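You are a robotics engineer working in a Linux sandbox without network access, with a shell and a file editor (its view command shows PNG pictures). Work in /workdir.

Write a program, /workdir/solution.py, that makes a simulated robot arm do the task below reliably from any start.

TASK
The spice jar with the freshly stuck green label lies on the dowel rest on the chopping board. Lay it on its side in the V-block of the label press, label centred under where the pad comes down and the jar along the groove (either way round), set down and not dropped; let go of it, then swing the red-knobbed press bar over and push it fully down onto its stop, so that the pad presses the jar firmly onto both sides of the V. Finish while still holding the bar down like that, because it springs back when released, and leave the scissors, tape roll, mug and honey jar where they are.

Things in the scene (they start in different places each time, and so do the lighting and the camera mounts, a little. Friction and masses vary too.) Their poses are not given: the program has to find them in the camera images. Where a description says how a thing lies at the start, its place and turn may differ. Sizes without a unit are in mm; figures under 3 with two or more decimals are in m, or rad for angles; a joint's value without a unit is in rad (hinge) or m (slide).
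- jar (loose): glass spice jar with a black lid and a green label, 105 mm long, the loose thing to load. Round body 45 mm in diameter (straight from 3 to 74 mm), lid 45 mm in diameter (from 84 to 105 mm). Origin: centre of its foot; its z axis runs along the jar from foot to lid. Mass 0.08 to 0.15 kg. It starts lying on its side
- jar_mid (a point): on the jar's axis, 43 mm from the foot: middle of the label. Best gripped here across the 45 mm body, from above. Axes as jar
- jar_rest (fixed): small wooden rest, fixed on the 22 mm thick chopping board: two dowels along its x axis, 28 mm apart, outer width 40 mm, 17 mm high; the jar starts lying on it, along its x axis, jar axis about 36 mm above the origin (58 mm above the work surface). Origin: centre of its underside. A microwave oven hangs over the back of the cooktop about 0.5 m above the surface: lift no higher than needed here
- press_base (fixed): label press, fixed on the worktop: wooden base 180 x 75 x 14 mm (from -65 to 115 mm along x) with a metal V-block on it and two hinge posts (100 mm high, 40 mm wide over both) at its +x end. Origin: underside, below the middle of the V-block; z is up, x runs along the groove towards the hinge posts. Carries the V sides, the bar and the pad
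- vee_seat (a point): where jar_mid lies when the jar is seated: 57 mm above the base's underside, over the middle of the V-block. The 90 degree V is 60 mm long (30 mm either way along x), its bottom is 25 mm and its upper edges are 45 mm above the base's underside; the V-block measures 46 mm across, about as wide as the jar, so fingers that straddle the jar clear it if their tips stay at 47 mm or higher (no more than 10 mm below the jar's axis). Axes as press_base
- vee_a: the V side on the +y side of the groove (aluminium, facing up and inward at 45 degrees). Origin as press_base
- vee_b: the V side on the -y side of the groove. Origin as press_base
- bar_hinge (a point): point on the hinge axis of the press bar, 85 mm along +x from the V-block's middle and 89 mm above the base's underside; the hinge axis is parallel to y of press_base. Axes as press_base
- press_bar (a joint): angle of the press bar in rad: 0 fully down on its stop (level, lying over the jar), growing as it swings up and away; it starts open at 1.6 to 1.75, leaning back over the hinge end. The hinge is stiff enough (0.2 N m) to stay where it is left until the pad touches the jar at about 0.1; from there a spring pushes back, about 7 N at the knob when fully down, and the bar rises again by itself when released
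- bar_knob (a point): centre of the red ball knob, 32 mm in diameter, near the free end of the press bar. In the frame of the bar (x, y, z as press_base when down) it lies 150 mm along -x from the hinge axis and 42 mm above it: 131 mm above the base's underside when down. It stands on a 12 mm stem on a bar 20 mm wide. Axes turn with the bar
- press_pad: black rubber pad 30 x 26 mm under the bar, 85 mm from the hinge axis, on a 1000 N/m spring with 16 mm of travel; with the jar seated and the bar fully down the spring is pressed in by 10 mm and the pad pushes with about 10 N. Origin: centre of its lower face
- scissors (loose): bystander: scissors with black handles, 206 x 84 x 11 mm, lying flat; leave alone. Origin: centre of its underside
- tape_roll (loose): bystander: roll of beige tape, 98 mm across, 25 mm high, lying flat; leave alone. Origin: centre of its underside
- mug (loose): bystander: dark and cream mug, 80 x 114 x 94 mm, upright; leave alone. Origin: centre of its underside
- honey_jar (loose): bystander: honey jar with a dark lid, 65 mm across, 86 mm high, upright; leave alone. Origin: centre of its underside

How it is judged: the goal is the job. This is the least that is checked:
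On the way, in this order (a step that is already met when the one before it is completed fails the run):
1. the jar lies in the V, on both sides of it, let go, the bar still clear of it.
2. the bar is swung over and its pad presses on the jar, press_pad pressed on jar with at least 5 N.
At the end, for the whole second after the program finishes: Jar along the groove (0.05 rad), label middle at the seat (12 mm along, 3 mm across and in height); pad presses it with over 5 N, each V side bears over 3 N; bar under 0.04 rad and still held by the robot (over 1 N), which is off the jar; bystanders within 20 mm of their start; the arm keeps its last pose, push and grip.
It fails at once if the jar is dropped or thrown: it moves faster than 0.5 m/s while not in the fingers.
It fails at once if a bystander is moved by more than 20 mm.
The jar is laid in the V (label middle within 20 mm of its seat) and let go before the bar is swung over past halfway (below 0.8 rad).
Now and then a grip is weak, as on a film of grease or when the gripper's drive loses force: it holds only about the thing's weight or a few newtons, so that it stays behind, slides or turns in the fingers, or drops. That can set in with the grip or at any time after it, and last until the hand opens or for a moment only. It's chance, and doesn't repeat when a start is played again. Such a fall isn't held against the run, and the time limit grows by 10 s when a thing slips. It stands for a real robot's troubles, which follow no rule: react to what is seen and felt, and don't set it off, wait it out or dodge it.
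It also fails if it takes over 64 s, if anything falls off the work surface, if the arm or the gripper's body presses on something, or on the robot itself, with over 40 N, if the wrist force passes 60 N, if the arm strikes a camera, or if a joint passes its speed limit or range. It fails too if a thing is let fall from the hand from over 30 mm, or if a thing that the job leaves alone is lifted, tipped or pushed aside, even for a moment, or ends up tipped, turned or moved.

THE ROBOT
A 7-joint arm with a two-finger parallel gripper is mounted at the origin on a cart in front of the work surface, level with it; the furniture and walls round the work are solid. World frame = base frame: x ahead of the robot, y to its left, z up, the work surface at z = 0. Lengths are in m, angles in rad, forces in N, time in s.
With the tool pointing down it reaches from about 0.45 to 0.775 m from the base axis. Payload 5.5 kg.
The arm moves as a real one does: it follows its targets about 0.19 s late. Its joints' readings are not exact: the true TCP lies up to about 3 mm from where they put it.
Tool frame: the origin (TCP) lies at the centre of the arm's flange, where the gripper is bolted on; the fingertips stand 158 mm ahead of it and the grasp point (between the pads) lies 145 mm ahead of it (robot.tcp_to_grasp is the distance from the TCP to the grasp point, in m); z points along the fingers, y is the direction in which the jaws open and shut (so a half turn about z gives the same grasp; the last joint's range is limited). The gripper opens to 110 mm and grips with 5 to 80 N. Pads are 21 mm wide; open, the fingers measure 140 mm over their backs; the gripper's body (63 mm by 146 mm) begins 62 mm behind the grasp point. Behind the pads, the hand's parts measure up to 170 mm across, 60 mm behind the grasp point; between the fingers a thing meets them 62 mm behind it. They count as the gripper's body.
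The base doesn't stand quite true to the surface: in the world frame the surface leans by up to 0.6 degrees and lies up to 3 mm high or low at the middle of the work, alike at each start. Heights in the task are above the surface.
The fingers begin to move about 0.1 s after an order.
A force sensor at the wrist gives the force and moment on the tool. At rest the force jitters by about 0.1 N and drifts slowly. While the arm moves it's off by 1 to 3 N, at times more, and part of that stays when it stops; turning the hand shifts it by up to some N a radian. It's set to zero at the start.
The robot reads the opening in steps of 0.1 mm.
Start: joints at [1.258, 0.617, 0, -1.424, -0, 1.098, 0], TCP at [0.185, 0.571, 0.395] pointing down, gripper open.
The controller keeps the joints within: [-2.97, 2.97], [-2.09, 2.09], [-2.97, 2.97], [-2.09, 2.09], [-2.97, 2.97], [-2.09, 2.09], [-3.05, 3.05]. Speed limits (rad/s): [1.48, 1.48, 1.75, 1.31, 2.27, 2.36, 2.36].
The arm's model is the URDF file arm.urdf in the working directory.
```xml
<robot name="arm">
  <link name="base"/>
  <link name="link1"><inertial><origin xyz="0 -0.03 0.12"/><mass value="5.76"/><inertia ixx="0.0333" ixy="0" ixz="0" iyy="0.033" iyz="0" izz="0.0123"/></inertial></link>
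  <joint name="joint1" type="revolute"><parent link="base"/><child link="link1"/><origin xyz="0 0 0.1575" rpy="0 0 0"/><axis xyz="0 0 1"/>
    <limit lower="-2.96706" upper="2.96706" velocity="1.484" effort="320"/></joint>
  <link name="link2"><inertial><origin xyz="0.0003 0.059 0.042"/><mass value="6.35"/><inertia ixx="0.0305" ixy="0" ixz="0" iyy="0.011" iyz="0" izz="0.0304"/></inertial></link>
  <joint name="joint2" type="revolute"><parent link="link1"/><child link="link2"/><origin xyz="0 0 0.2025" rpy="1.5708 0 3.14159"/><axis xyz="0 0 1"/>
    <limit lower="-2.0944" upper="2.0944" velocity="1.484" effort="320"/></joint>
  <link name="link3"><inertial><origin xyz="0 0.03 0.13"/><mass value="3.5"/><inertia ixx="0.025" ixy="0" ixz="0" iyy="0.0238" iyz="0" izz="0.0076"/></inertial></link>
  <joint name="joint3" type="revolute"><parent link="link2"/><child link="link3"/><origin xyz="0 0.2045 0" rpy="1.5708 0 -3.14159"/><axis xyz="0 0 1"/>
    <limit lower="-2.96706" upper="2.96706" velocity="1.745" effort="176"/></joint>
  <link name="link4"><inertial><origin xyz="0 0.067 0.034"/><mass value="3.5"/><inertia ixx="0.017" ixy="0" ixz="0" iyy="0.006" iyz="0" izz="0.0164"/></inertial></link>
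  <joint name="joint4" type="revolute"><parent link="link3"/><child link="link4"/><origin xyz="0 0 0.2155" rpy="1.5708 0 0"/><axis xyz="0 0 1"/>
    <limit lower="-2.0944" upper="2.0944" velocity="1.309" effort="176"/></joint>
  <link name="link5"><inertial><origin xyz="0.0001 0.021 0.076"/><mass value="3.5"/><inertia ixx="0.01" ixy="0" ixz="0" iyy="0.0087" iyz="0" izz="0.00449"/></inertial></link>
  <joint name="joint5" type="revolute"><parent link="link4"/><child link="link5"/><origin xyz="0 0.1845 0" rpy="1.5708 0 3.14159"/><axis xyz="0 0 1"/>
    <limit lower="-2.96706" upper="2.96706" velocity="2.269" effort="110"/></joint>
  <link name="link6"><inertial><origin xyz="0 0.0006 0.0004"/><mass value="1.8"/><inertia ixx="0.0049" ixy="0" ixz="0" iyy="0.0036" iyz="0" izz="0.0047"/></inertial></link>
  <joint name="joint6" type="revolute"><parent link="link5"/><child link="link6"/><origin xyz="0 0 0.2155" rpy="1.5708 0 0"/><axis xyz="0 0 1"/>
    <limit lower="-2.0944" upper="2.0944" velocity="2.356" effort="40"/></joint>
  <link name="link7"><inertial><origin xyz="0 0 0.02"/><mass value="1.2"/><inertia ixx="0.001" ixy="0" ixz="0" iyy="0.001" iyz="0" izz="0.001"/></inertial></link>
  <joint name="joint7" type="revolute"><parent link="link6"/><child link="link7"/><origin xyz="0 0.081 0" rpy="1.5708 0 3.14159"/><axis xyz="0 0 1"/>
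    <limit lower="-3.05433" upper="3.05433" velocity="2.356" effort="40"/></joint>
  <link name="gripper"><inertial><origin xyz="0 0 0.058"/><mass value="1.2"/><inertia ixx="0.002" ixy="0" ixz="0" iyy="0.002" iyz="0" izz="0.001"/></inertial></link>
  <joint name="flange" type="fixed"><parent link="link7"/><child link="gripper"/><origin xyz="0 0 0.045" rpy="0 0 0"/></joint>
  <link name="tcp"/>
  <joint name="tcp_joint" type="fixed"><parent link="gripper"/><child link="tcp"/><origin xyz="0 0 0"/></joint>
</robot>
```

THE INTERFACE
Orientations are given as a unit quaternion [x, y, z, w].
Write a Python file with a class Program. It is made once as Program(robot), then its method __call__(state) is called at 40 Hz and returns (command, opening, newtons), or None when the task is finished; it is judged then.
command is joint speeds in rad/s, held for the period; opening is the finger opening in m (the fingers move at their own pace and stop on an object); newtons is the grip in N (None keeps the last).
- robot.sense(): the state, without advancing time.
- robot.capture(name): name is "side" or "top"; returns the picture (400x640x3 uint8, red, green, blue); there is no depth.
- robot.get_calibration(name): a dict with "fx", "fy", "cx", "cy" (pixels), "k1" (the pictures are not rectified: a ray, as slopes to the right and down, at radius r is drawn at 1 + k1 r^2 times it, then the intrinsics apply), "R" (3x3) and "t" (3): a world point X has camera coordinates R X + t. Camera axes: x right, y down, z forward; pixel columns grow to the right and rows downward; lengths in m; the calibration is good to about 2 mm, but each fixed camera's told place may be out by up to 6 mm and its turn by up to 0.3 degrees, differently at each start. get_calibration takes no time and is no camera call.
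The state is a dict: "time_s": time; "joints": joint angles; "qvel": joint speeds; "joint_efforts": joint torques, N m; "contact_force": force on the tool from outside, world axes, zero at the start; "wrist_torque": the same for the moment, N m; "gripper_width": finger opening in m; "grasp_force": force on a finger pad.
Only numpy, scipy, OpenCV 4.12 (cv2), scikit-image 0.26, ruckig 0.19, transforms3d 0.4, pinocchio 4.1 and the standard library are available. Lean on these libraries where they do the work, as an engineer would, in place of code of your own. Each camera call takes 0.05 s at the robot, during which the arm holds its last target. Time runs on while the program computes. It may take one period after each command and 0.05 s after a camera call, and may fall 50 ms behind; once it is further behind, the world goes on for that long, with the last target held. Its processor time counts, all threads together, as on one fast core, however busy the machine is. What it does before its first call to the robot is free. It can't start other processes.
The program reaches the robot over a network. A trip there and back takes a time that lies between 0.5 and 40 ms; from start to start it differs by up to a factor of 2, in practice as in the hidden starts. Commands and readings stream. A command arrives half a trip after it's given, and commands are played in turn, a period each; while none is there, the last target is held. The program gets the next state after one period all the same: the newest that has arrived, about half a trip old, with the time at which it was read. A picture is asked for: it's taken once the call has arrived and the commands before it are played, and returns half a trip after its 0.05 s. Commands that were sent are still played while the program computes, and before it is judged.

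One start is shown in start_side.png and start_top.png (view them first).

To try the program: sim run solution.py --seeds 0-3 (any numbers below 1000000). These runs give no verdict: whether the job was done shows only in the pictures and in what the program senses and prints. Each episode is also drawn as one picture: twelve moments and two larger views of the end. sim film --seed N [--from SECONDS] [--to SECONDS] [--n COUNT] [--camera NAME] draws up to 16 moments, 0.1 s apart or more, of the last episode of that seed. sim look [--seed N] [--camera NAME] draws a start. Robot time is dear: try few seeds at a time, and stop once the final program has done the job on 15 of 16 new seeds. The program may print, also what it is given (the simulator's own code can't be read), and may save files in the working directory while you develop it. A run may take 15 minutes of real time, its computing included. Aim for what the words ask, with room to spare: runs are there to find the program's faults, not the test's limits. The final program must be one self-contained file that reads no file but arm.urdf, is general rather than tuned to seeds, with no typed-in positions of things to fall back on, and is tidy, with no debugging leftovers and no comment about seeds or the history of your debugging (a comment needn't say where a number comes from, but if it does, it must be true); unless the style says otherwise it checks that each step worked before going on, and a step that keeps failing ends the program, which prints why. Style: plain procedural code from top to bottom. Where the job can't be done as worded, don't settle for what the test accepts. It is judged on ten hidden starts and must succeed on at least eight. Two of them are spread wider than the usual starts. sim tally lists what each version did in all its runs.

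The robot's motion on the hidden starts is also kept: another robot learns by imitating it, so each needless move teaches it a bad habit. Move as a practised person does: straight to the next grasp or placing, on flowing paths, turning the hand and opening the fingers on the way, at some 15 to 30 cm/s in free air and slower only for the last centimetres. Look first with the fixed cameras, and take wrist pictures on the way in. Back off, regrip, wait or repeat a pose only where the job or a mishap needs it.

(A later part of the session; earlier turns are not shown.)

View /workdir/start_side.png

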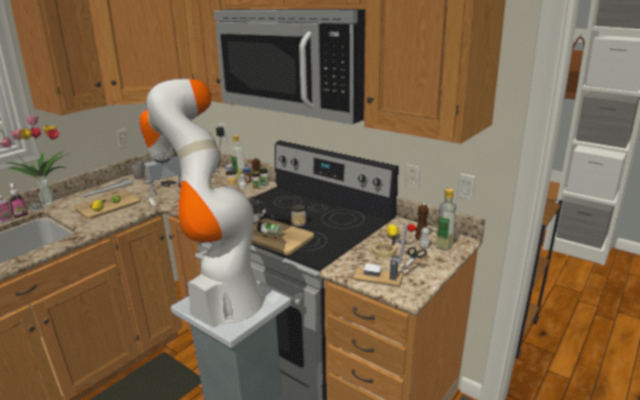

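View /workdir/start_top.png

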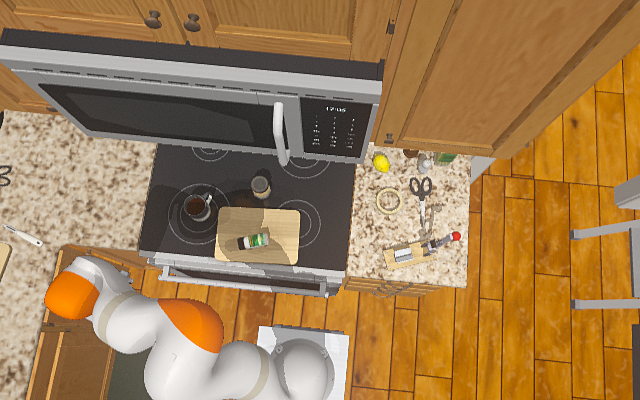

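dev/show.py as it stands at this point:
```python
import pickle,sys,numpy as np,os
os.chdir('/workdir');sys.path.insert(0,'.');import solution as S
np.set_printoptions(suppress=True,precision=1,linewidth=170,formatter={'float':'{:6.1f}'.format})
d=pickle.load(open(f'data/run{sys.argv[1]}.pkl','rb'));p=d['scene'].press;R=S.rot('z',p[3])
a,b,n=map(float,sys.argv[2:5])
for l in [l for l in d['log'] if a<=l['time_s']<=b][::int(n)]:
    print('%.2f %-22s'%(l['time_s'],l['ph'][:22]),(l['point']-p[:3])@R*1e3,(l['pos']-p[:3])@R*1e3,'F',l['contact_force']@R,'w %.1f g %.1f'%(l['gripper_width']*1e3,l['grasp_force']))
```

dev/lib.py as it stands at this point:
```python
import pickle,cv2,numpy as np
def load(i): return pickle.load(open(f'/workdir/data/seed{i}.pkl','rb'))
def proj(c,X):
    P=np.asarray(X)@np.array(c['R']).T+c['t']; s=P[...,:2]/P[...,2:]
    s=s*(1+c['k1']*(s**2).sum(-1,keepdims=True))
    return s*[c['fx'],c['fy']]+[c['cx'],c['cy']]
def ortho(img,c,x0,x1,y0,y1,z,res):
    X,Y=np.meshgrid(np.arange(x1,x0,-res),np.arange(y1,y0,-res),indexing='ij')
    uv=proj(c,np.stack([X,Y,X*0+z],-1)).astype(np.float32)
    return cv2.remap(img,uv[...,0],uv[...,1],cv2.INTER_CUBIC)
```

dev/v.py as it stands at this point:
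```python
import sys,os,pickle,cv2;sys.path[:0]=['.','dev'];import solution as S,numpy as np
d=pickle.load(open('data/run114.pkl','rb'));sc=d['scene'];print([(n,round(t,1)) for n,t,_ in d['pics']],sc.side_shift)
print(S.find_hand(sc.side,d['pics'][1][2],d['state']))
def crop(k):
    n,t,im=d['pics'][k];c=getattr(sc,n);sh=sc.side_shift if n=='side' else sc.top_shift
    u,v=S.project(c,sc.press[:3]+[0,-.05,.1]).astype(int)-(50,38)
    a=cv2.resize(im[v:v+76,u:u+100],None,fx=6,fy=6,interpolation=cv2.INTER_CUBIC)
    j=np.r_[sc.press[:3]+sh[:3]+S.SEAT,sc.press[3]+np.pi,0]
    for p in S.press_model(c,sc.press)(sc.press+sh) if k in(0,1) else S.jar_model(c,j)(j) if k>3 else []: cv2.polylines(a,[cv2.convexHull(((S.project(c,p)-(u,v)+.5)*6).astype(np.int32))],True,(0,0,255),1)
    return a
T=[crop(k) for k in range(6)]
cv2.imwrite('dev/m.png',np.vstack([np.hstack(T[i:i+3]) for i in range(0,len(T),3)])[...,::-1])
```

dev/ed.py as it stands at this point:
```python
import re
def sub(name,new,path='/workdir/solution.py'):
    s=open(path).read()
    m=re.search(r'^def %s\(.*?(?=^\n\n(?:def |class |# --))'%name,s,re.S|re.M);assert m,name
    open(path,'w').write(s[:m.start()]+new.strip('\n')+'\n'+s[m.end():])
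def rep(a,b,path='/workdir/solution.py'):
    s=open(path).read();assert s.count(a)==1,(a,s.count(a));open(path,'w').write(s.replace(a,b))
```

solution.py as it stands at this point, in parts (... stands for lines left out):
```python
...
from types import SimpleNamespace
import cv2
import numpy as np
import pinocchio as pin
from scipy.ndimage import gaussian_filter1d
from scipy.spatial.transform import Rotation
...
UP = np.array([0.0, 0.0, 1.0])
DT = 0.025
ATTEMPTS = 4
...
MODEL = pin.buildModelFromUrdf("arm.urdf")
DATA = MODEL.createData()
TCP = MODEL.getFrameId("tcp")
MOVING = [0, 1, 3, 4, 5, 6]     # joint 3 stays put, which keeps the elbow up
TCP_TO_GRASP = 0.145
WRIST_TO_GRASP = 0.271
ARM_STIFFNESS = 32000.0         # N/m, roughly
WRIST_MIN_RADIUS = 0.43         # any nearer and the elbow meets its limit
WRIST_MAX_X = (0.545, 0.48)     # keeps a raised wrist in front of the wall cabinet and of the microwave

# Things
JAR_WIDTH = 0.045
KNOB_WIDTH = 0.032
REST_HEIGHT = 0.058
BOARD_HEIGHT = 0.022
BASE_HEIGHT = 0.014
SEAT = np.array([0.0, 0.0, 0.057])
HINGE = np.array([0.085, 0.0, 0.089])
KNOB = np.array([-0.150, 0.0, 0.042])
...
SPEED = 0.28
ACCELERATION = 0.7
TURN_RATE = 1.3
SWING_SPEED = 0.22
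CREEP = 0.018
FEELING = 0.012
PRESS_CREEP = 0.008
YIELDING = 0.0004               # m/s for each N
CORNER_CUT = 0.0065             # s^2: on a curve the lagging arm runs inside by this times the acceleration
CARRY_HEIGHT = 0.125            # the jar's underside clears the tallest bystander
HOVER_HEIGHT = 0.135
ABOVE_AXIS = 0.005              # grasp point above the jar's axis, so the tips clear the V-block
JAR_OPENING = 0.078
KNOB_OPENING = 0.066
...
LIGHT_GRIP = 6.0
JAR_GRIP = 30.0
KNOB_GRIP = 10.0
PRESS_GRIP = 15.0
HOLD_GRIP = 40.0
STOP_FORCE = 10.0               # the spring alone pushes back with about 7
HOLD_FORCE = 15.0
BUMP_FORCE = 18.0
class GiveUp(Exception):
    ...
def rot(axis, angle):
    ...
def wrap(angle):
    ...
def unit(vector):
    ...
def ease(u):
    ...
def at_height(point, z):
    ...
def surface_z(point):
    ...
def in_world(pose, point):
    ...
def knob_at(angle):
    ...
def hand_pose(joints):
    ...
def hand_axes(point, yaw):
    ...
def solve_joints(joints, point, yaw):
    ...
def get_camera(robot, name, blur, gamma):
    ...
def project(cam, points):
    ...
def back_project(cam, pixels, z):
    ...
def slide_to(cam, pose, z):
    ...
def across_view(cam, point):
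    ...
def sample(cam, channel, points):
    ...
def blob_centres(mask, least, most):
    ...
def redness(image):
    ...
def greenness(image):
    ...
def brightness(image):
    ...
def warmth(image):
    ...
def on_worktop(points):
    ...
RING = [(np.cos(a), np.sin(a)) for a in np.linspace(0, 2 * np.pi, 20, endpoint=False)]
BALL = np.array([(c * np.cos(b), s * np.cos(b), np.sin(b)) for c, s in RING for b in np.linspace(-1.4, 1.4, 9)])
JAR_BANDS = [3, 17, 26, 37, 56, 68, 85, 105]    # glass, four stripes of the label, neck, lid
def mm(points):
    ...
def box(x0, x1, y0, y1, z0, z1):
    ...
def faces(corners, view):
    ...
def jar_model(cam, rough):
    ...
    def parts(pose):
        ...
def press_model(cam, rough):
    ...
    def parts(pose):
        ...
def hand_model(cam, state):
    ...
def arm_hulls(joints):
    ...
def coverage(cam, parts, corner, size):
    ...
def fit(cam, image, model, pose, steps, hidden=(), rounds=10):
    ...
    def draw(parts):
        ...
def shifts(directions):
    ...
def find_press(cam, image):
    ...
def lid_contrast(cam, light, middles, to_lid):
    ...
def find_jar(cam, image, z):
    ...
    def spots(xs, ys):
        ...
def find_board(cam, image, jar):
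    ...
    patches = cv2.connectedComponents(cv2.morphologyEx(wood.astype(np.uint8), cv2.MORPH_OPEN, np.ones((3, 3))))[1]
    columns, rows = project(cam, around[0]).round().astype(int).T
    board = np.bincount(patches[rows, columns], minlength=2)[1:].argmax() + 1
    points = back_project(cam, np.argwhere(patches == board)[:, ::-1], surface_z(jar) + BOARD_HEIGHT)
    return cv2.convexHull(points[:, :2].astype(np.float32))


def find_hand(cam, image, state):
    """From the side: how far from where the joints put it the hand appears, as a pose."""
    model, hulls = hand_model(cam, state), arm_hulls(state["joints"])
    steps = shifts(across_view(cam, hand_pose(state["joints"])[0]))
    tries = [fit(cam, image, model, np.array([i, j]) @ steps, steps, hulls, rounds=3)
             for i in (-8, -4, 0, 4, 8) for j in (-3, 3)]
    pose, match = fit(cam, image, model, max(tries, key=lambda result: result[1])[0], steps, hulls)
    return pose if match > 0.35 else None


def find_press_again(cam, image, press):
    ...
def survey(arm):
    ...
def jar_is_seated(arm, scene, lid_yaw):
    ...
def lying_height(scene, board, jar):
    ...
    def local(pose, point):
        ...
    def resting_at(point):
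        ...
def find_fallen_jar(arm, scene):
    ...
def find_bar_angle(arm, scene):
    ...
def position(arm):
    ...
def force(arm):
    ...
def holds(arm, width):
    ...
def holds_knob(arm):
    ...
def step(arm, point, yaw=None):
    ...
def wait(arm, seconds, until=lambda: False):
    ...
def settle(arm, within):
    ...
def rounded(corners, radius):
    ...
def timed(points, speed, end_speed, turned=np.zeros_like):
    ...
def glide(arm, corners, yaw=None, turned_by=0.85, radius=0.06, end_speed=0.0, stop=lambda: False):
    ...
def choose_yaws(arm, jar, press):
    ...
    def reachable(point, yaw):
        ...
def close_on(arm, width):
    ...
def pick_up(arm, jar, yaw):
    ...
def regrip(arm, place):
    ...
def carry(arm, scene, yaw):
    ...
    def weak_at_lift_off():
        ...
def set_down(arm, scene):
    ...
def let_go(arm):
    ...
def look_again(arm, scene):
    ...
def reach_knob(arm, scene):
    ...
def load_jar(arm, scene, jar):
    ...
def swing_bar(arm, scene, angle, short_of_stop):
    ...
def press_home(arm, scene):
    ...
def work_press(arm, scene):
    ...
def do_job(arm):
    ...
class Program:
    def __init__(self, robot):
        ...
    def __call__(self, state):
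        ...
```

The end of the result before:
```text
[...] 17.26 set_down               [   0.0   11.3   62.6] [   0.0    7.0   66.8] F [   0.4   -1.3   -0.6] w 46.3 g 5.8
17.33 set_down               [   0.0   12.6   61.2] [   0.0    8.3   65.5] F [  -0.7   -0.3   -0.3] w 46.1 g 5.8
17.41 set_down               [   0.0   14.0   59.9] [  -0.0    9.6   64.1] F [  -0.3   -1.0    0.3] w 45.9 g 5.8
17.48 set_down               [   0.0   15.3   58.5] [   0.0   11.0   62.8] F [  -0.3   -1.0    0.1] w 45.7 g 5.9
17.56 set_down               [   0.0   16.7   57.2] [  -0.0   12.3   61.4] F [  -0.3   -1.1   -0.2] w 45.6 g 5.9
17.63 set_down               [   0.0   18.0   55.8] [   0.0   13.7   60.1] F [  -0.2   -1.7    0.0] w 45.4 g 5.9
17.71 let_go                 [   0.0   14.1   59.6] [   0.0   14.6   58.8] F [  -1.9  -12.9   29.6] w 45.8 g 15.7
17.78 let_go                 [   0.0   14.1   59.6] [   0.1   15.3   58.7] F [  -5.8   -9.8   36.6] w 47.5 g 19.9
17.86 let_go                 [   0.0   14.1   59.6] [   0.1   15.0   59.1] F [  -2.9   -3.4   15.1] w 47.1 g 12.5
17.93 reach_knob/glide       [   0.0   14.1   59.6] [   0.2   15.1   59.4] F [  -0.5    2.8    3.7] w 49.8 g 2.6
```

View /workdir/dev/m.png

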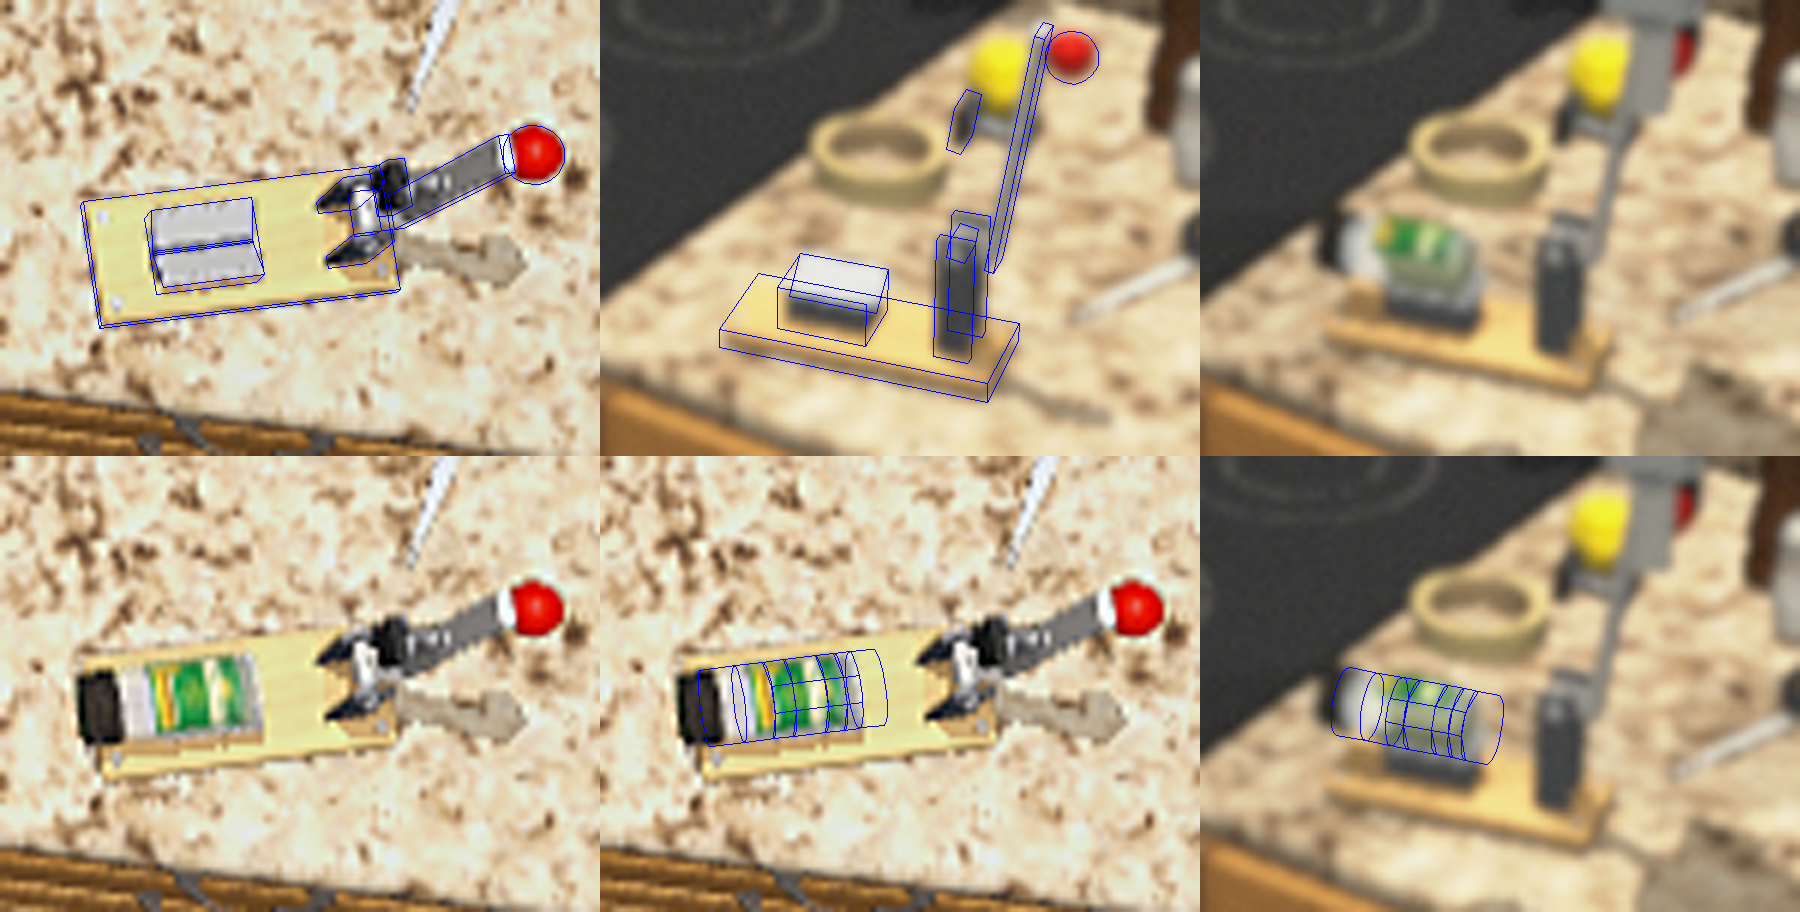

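```bash
cd /workdir; python3 dev/show.py 114 15.2 16.7 2 | cut -c1-140; python3 dev/show.py 114 8.3 9.2 2 | cut -c1-140; cat > dev/v.py <<'E'
import sys,os,pickle,cv2;sys.path[:0]=['.','dev'];import solution as S,numpy as np
from types import SimpleNamespace as N
from lib import ortho,load
d=pickle.load(open('data/run114.pkl','rb'));sc=d['scene']
print(S.find_fallen_jar(N(robot=N(capture=lambda n:d['pics'][4][2])),sc),sc.press)
T=[]
for k,c,sh in ((0,sc.top,sc.top_shift),(1,sc.side,sc.side_shift)):
    im=d['pics'][k][2];j=d['jar']+sh;u,v=S.project(c,j[:3]).astype(int)-(25,25)
    a=cv2.resize(im[v:v+50,u:u+50],None,fx=9,fy=9,interpolation=cv2.INTER_CUBIC);T.append(a.copy())
    for p in S.jar_model(c,j)(j): cv2.polylines(a,[cv2.convexHull(((S.project(c,p)-(u,v)+.5)*9).astype(np.int32))],True,(0,0,255),1)
    T.append(a)
cv2.imwrite('dev/m.png',np.hstack(T)[...,::-1])
c=sc.top;cal=dict(R=c.R,t=c.t,k1=c.k1,fx=c.focal[0],fy=c.focal[1],cx=c.centre[0],cy=c.centre[1]);r2=load(2)
hp=lambda a:(lambda g:g-cv2.GaussianBlur(g,(0,0),6))(a.mean(2))
o,O=[hp(ortho(i.astype(np.float32),k,.35,1.1,-.65,.55,0,.002)) for i,k in ((d['pics'][0][2],cal),(r2['top'][0],r2['top_cal']))]
for a,b,e,f in ((190,320,420,540),(190,330,20,330)):
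    r=cv2.resize(cv2.matchTemplate(o[a-12:b+12,e-12:f+12],O[a:b,e:f],cv2.TM_CCOEFF_NORMED),None,fx=5,fy=5,interpolation=cv2.INTER_CUBIC);i=np.unravel_index(r.argmax(),r.shape)
    print('true top error approx',-(i[0]-62)*.4+6.3,-(i[1]-62)*.4+.9,r.max())
E
python3 dev/v.py
```

View /workdir/dev/m.png

```text
15.21 pick_up/close_on/wait  [ -13.0   -1.2   62.1] [ -13.1   -1.3   63.7] F [   0.3    0.1   -0.2] w 74.9 g 0.0
15.26 pick_up/close_on/wait  [ -13.0   -1.2   62.1] [ -13.0   -1.2   63.1] F [   1.6    5.0    1.3] w 61.2 g 0.6
15.31 pick_up/close_on       [ -13.0   -1.2   62.7] [ -13.0   -1.1   62.7] F [  -0.3    0.9   -0.0] w 47.3 g 5.7
15.36 carry/glide            [ -13.0   -1.2   62.7] [ -12.9   -1.1   62.5] F [   0.4    1.3    0.6] w 47.3 g 5.7
15.41 carry/glide            [ -13.0   -1.2   62.9] [ -13.0   -1.1   62.4] F [  -0.1    1.1    1.3] w 46.5 g 28.6
15.46 carry/glide            [ -13.0   -1.2   63.9] [ -13.0   -1.1   62.4] F [  -0.4    1.1    0.7] w 46.5 g 28.6
15.51 carry/glide            [ -13.0   -1.2   66.4] [ -13.0   -1.1   62.5] F [  -0.2    0.9    0.1] w 46.5 g 28.6
15.56 carry/glide            [ -13.0   -1.2   70.8] [ -13.0   -1.1   62.8] F [  -0.3    0.9   -0.9] w 46.5 g 28.6
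15.61 carry/glide            [ -13.0   -1.2   76.9] [ -13.0   -1.2   63.3] F [   0.4    0.2   -2.0] w 46.5 g 28.6
15.66 carry/glide            [ -13.0   -1.2   84.8] [ -13.1   -1.3   64.6] F [  -0.2    0.0   -2.7] w 46.5 g 28.6
15.71 carry/glide            [ -13.0   -1.2   94.2] [ -13.0   -1.3   67.0] F [   0.4    0.1   -3.4] w 46.5 g 28.6
15.76 carry/glide            [ -12.9   -1.2  103.5] [ -13.1   -1.3   70.8] F [   0.6    0.1   -2.6] w 46.5 g 28.6
15.81 carry/glide            [ -12.5   -1.2  111.1] [ -13.0   -1.3   76.0] F [  -0.1   -1.5   -2.8] w 46.5 g 28.6
15.86 carry/glide            [ -11.7   -1.1  117.0] [ -13.0   -1.2   82.6] F [  -0.1   -0.0   -2.0] w 46.5 g 28.6
15.91 carry/glide            [ -10.5   -1.0  121.1] [ -12.9   -1.2   90.1] F [  -0.2    0.2   -0.8] w 46.5 g 28.6
15.96 carry/glide            [  -8.2   -0.8  122.7] [ -12.6   -1.1   97.6] F [  -0.3   -0.1   -0.4] w 46.5 g 28.6
16.01 carry/glide            [  -5.7   -0.5  120.7] [ -12.1   -1.0  104.5] F [  -0.5   -0.3   -1.1] w 46.5 g 28.6
16.06 carry/glide            [  -3.3   -0.3  116.6] [ -11.3   -0.9  110.4] F [   0.0   -1.1    0.8] w 46.5 g 28.6
16.11 carry/glide            [  -1.5   -0.1  110.3] [ -10.1   -0.7  114.6] F [  -0.8   -0.1    1.8] w 46.5 g 28.6
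16.16 carry/glide            [  -0.3   -0.0  102.0] [  -8.4   -0.6  116.7] F [  -0.3   -0.3    0.6] w 46.5 g 28.6
16.21 carry/glide            [  -0.0   -0.0   92.9] [  -6.5   -0.4  116.5] F [   0.2    0.1    0.6] w 46.5 g 28.6
16.26 carry/glide            [   0.0    0.0   84.8] [  -4.6   -0.2  114.2] F [   0.6   -0.7    0.1] w 46.5 g 28.6
16.31 carry/glide            [   0.0    0.0   78.5] [  -3.1   -0.1  109.7] F [   0.3   -0.4    0.6] w 46.5 g 28.6
16.36 carry/glide            [   0.0    0.0   73.9] [  -1.9    0.0  103.8] F [   0.1   -0.2   -0.5] w 46.5 g 28.6
16.41 carry/glide            [   0.0    0.0   71.1] [  -1.1    0.1   97.1] F [   0.1   -1.1   -1.3] w 46.5 g 28.6
16.46 carry/glide            [   0.0    0.0   70.1] [  -0.7    0.0   90.5] F [   0.2   -1.5   -2.2] w 46.5 g 28.6
16.51 carry/glide            [   0.0    0.0   70.0] [  -0.4    0.0   84.6] F [  -0.6   -0.4   -3.1] w 46.5 g 28.6
16.56 set_down               [   0.0    0.0   69.1] [  -0.3    0.0   79.8] F [  -0.6    0.0   -2.0] w 46.5 g 28.6
16.61 set_down               [   0.0    0.0   68.2] [  -0.2   -0.0   76.3] F [  -0.1    0.3   -2.1] w 47.0 g 5.7
16.66 set_down               [   0.0    0.5   73.4] [  -0.1   -0.0   73.8] F [   1.7    3.1   -0.5] w 46.4 g 5.8
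8.32 reach_knob/glide       [ 147.2    0.0  231.1] [ 115.9    0.7  230.0] F [   1.7    0.1   -0.4] w 66.0 g 0.0
8.37 reach_knob/glide       [ 148.4    0.0  231.1] [ 124.7    0.6  230.5] F [   0.9    0.8   -1.4] w 66.0 g 0.0
8.42 reach_knob/glide       [ 148.7   -0.0  231.1] [ 131.9    0.4  230.7] F [  -0.3   -0.1    0.3] w 66.0 g 0.0
8.47 reach_knob/settle/wait [ 148.7   -0.0  231.1] [ 137.5    0.3  231.0] F [   1.5   -0.1    0.3] w 66.0 g 0.0
8.52 reach_knob/settle/wait [ 148.7   -0.0  231.1] [ 141.5    0.2  231.0] F [   1.5   -0.1   -0.8] w 66.0 g 0.0
8.57 look_again/wait        [ 148.7   -0.0  231.1] [ 144.2    0.1  231.0] F [   0.9    0.5   -0.6] w 66.0 g 0.0
8.69 look_again/wait        [ 148.7   -0.0  231.1] [ 147.4    0.0  231.1] F [   0.2   -0.3   -0.3] w 63.0 g 0.0
8.74 look_again/wait        [ 148.7   -0.0  231.1] [ 147.9    0.0  231.1] F [  -0.2   -0.1    0.1] w 49.0 g 0.0
8.79 look_again/wait        [ 148.7   -0.0  231.1] [ 148.1    0.4  231.1] F [   0.3    0.6   -0.2] w 49.6 g 0.0
8.84 look_again/wait        [ 148.7   -0.0  231.1] [ 148.4    0.1  231.1] F [  -0.2   -0.1   -0.0] w 63.6 g 0.0
8.89 look_again/glide       [ 148.7   -0.0  231.1] [ 148.5    0.0  231.1] F [  -0.1    0.0   -0.1] w 72.9 g 0.0
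8.94 look_again/glide       [ 147.8   -0.0  231.1] [ 148.6   -0.0  231.1] F [  -0.3    0.2   -0.1] w 76.2 g 0.0
8.99 look_again/glide       [ 146.0    0.0  231.1] [ 148.7    0.0  231.2] F [  -0.1    0.1   -0.2] w 77.4 g 0.0
9.04 look_again/glide       [ 142.9    0.0  231.0] [ 148.6    0.1  231.1] F [  -0.0    0.1   -0.1] w 77.8 g 0.0
9.09 look_again/glide       [ 137.8   -0.0  230.8] [ 148.2    0.0  231.1] F [   0.5   -0.1   -0.1] w 77.9 g 0.0
9.14 look_again/glide       [ 130.8   -0.0  230.6] [ 147.3   -0.0  231.1] F [   0.0   -0.1   -0.1] w 78.0 g 0.0
9.19 look_again/glide       [ 122.0   -0.0  230.3] [ 145.5   -0.1  231.0] F [   1.0    0.3   -0.3] w 78.0 g 0.0
[ 0.43867164 -0.27160404  0.0537875   1.8024123   0.        ] [ 0.44305346 -0.28390788 -0.00326999 -1.32310992  1.71927125]
true top error approx -10.100000000000001 -6.7 0.39711407
true top error approx -10.899999999999999 -8.700000000000001 0.25258818
```

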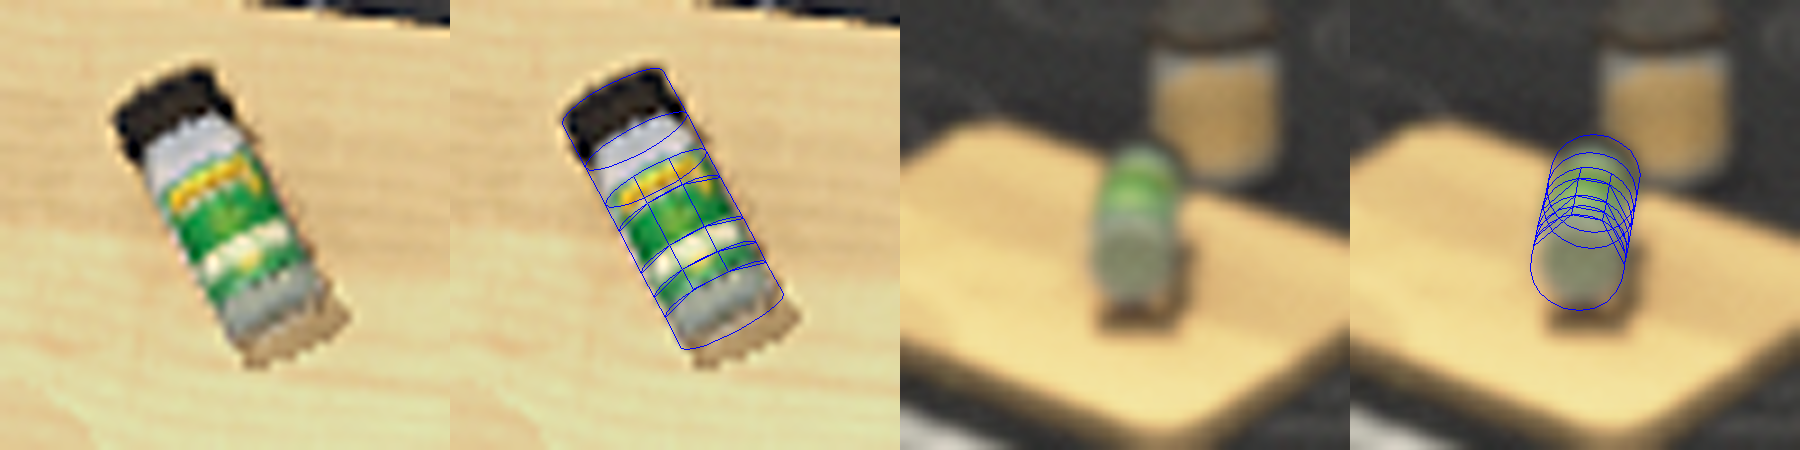

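```bash
cd /workdir; cat > dev/plate.py <<'E'
import sys,os,pickle,cv2,glob;sys.path[:0]=['.','dev'];import solution as S,numpy as np
from types import SimpleNamespace as N
from lib import ortho,load
def cal(c): return dict(R=c.R,t=c.t,k1=c.k1,fx=c.focal[0],fy=c.focal[1],cx=c.centre[0],cy=c.centre[1])
D={}
for i in range(14):
    d=load(i);D[i]=(d['top'][0],d['side'][0],d['top_cal'],d['side_cal'],d['state'])
for i in list(range(14,27))+[114]:
    d=pickle.load(open(f'data/run{i}.pkl','rb'));D[i]=(d['pics'][0][2],d['pics'][1][2],cal(d['scene'].top),cal(d['scene'].side),d['state'])
hp=lambda a:(lambda g:g-cv2.GaussianBlur(g,(0,0),6))(a.mean(2))
O={i:hp(ortho(v[0].astype(np.float32),v[2],.35,1.1,-.65,.55,0,.002)) for i,v in D.items()}
E={}
for i,o in O.items():
    a,b,e,f=190,320,420,540
    r=cv2.resize(cv2.matchTemplate(o[a-12:b+12,e-12:f+12],O[2][a:b,e:f],cv2.TM_CCOEFF_NORMED),None,fx=5,fy=5,interpolation=cv2.INTER_CUBIC);k=np.unravel_index(r.argmax(),r.shape)
    E[i]=np.array([-(k[0]-62)*.4,-(k[1]-62)*.4])
m=np.mean(list(E.values()),0);E={i:e-m for i,e in E.items()};print(m)
pickle.dump((D,E),open('dev/truth.pkl','wb'))
P=[ortho(v[0],v[2],-.2+E[i][0]/1e3,.2+E[i][0]/1e3,-.2+E[i][1]/1e3,.2+E[i][1]/1e3,0,.001)[:400,:400] for i,v in D.items()]
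T=[np.mean(P,0).astype(np.uint8)]+P[:11]
cv2.imwrite('dev/m.png',np.vstack([np.hstack(T[i:i+4]) for i in (0,4,8)])[...,::-1])
E
python3 dev/plate.py
```

View /workdir/dev/m.png

```text
[-7.48571429 -0.44285714]
```

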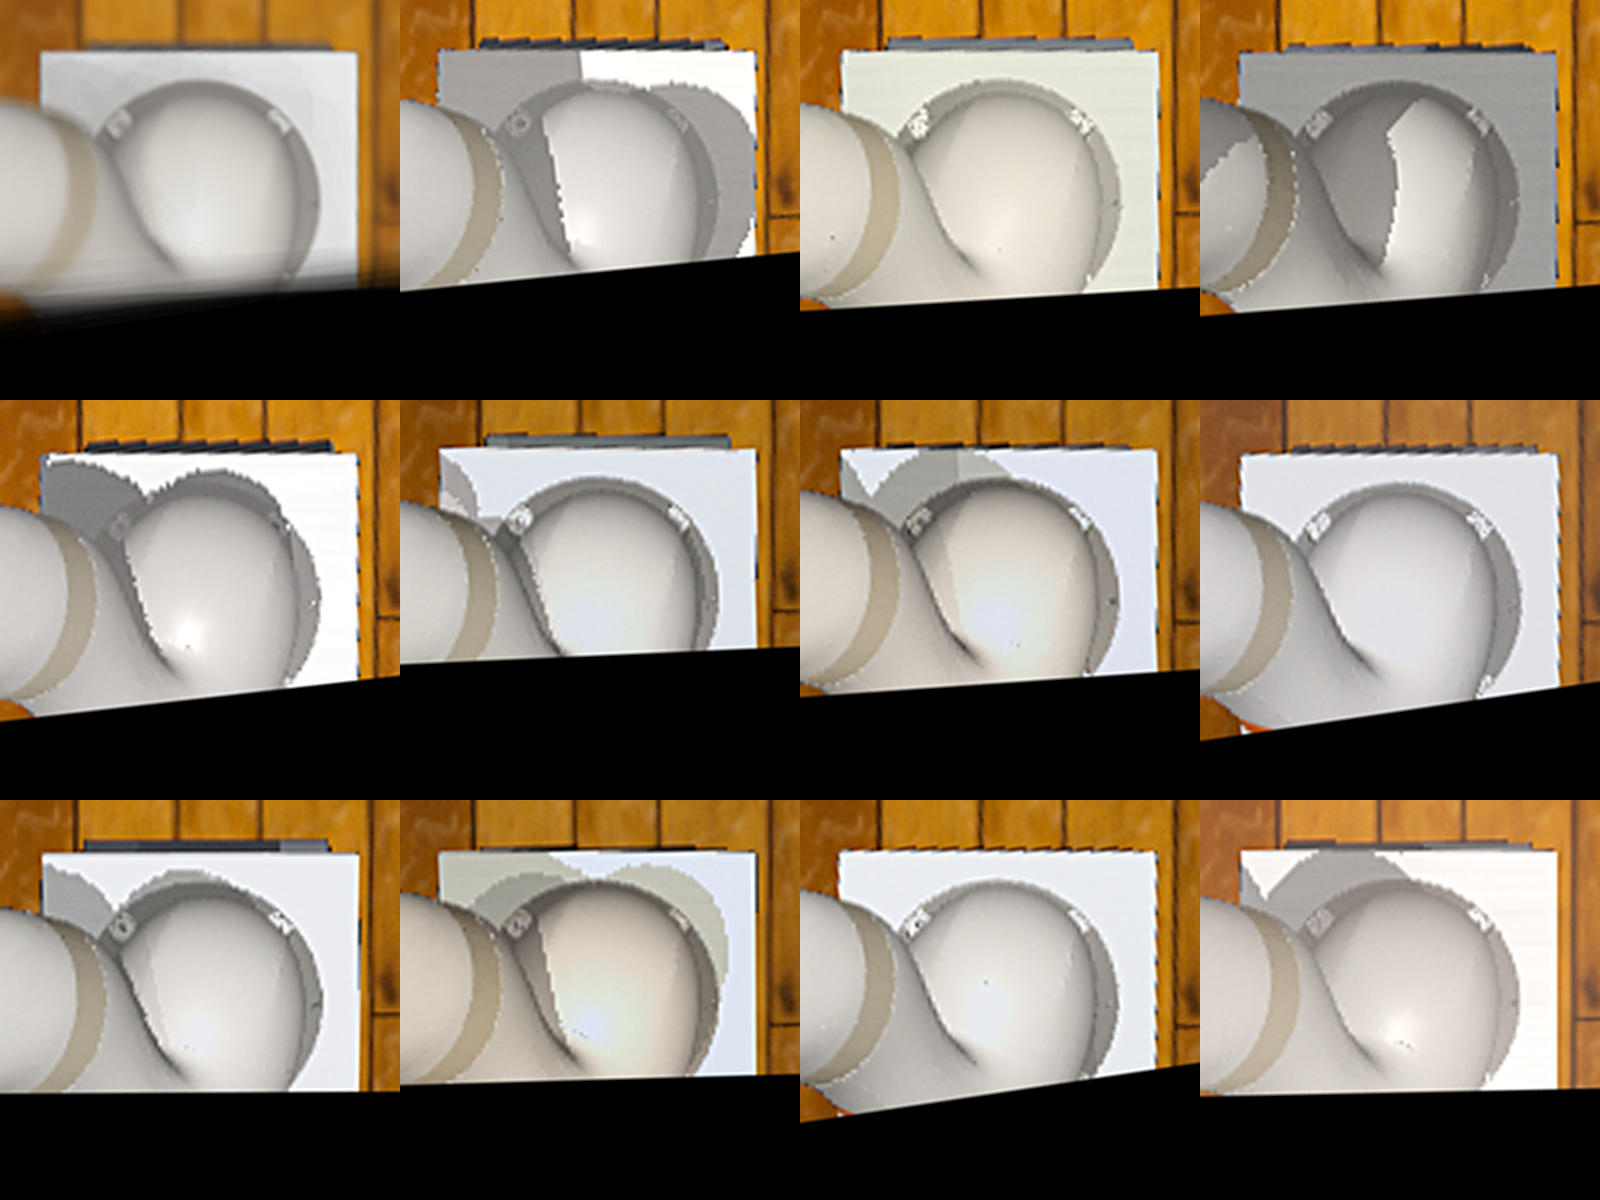

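```bash
cd /workdir; cp solution.py dev/v_before_plate.py; cat > dev/e12.py <<'E'
from ed import *
rep('''def find_hand(''','''def find_plate(cam, image):
    """From above: how far from its true place the robot's own pale mounting plate appears."""
    warm, outward = warmth(image), np.linspace(-0.024, 0.024, 49)

    def edge(points, normal):
        profile = sample(cam, warm, points[:, None] + np.outer(outward, normal)).mean(0)
        plate, floor = profile[:6].mean(), profile[-6:].mean()
        return outward[np.argmax(profile > (plate + floor) / 2)] if floor - plate > 0.25 else np.nan

    front, half = PLATE
    ahead = edge(mm([(front, s * y, 0) for s in (-1, 1) for y in range(134, 147, 2)]), (1, 0, 0))
    left, right = (edge(mm([(x, s * half, 0) for x in range(114, 135, 2)]), (0, s, 0)) for s in (1, -1))
    shift = np.array([ahead, (left - right) / 2, 0])
    return shift if np.isfinite(shift).all() else None


def find_hand(''')
rep("WRIST_MIN_RADIUS =","PLATE = (150, 160)              # mm: front edge and half width of the plate the arm stands on\nWRIST_MIN_RADIUS =")
E
cd dev; python3 e12.py; cd ..; cat > dev/p2.py <<'E'
import sys,os,pickle;sys.path[:0]=['.','dev'];import solution as S,numpy as np
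from types import SimpleNamespace as N
np.set_printoptions(suppress=True,precision=1)
D,E=pickle.load(open('dev/truth.pkl','rb'));R=[]
for i,(a,b,ca,cb,st) in D.items():
    r=N(capture=dict(top=a,side=b).get,get_calibration=dict(top=ca,side=cb).get);sc,j=S.survey(N(robot=r,state=st))
    h=S.across_view(sc.side,sc.press[:3])[0][:2];B=np.array([h,[-h[1],h[0]]])
    p=S.find_plate(sc.top,a)[:2]*1e3;R.append(np.r_[p-E[i],B@(p-E[i]),B@(sc.top_shift[:2]*1e3-E[i]),sc.top_shift[:2]*1e3-E[i]]);print(i,E[i],R[-1])
print(np.mean(R,0),np.std(R,0))
E
OMP_NUM_THREADS=1 python3 dev/p2.py
```

```text
0 [ 3.1 -2.4] [ 0.9  3.9 -2.7  2.9 -0.   4.   3.4  2.2]
1 [-4.1  8.8] [ 1.1  0.7  0.   1.3 -1.   1.7  0.9  1.7]
2 [7.5 0.4] [-1.5  2.1 -2.5 -0.2 -2.3 -3.7 -4.3  0.1]
3 [ 1.9 -8.8] [-0.9  1.8 -2.   0.1 -2.4 -1.1 -2.2  1.5]
4 [-8.9  0.4] [ 1.9  2.1 -0.7  2.7 -2.1  6.9  4.7  5.4]
5 [-2.5 -1.2] [ 1.5  1.7 -0.6  2.2 -4.   2.8  0.3  4.9]
6 [ 4.7 -4.8] [-2.7  0.8 -2.  -1.9 -2.  -1.3 -2.2  1.1]
7 [7.5 0.4] [-1.5  1.6 -2.1 -0.5 -3.1 -4.4 -5.3  0.3]
8 [-0.5 -4.4] [-0.5  1.9 -1.8  0.6 -5.3  3.4 -0.2  6.3]
9 [ 8.3 -0.4] [ 0.7  2.9 -2.   2.2 -2.8  2.1  0.2  3.5]
10 [-0.1  4. ] [ 1.1  2.5 -1.6  2.2  0.5  1.7  1.7  0.4]
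11 [-8.9 -2. ] [-0.1  0.5 -0.4  0.2 -2.3  4.5  2.6  4.3]
12 [1.1 3.2] [ 1.9  2.8 -1.3  3.1 -1.8 -2.9 -3.4  0. ]
13 [ 7.1 -0.8] [-0.1  3.3 -2.8  1.7 -3.1  0.7 -1.1  2.9]
14 [0.7 5.6] [-2.7  0.4 -1.7 -2.1 -2.4 -3.1 -3.9  0.5]
15 [-1.3  4. ] [ 0.3 -0.   0.2  0.2  0.6  1.5  1.5  0.3]
16 [-1.3 -8.8] [ 0.3  1.8 -1.3  1.2 -5.1  2.5 -0.7  5.6]
17 [-5.7  2. ] [ 0.7  2.  -1.2  1.7 -5.   1.4 -1.7  4.9]
18 [1.1 7.6] [ 1.9 -0.1  1.1  1.6 -1.8  0.1 -0.9  1.6]
19 [5.9 8. ] [-0.9 -0.5  0.  -1.  -3.1 -6.  -6.7 -0.3]
20 [  0.3 -10.4] [-1.3  2.4 -2.7  0.1 -9.2 -2.2 -6.7  6.7]
21 [8.7 5.2] [-1.7  2.8 -3.2  0.  -2.9 -2.2 -3.4  1.3]
22 [ 0.3 -4.4] [ 0.7  3.4 -2.4  2.5 -3.6  4.6  1.9  5.5]
23 [ 1.1 -6. ] [ 1.9  5.  -3.2  4.2 -4.2  3.9  1.2  5.6]
24 [-5.3  9.6] [-0.7 -0.6  0.2 -0.9 -3.1 -1.5 -2.9  1.9]
25 [-4.1 -2. ] [-1.9 -1.5  0.4 -2.4 -0.1  5.2  4.5  2.7]
26 [-7.3  3.2] [ 1.3  2.3 -1.2  2.3 -2.2  2.2  0.7  3.1]
114 [-8.9 -7.2] [ 0.9  1.2 -0.5  1.4 -2.2  9.1  6.5  6.7]
[ 0.   1.6 -1.4  0.9 -2.7  1.1 -0.6  2.9] [1.4 1.4 1.2 1.6 2.  3.5 3.3 2.3]
```

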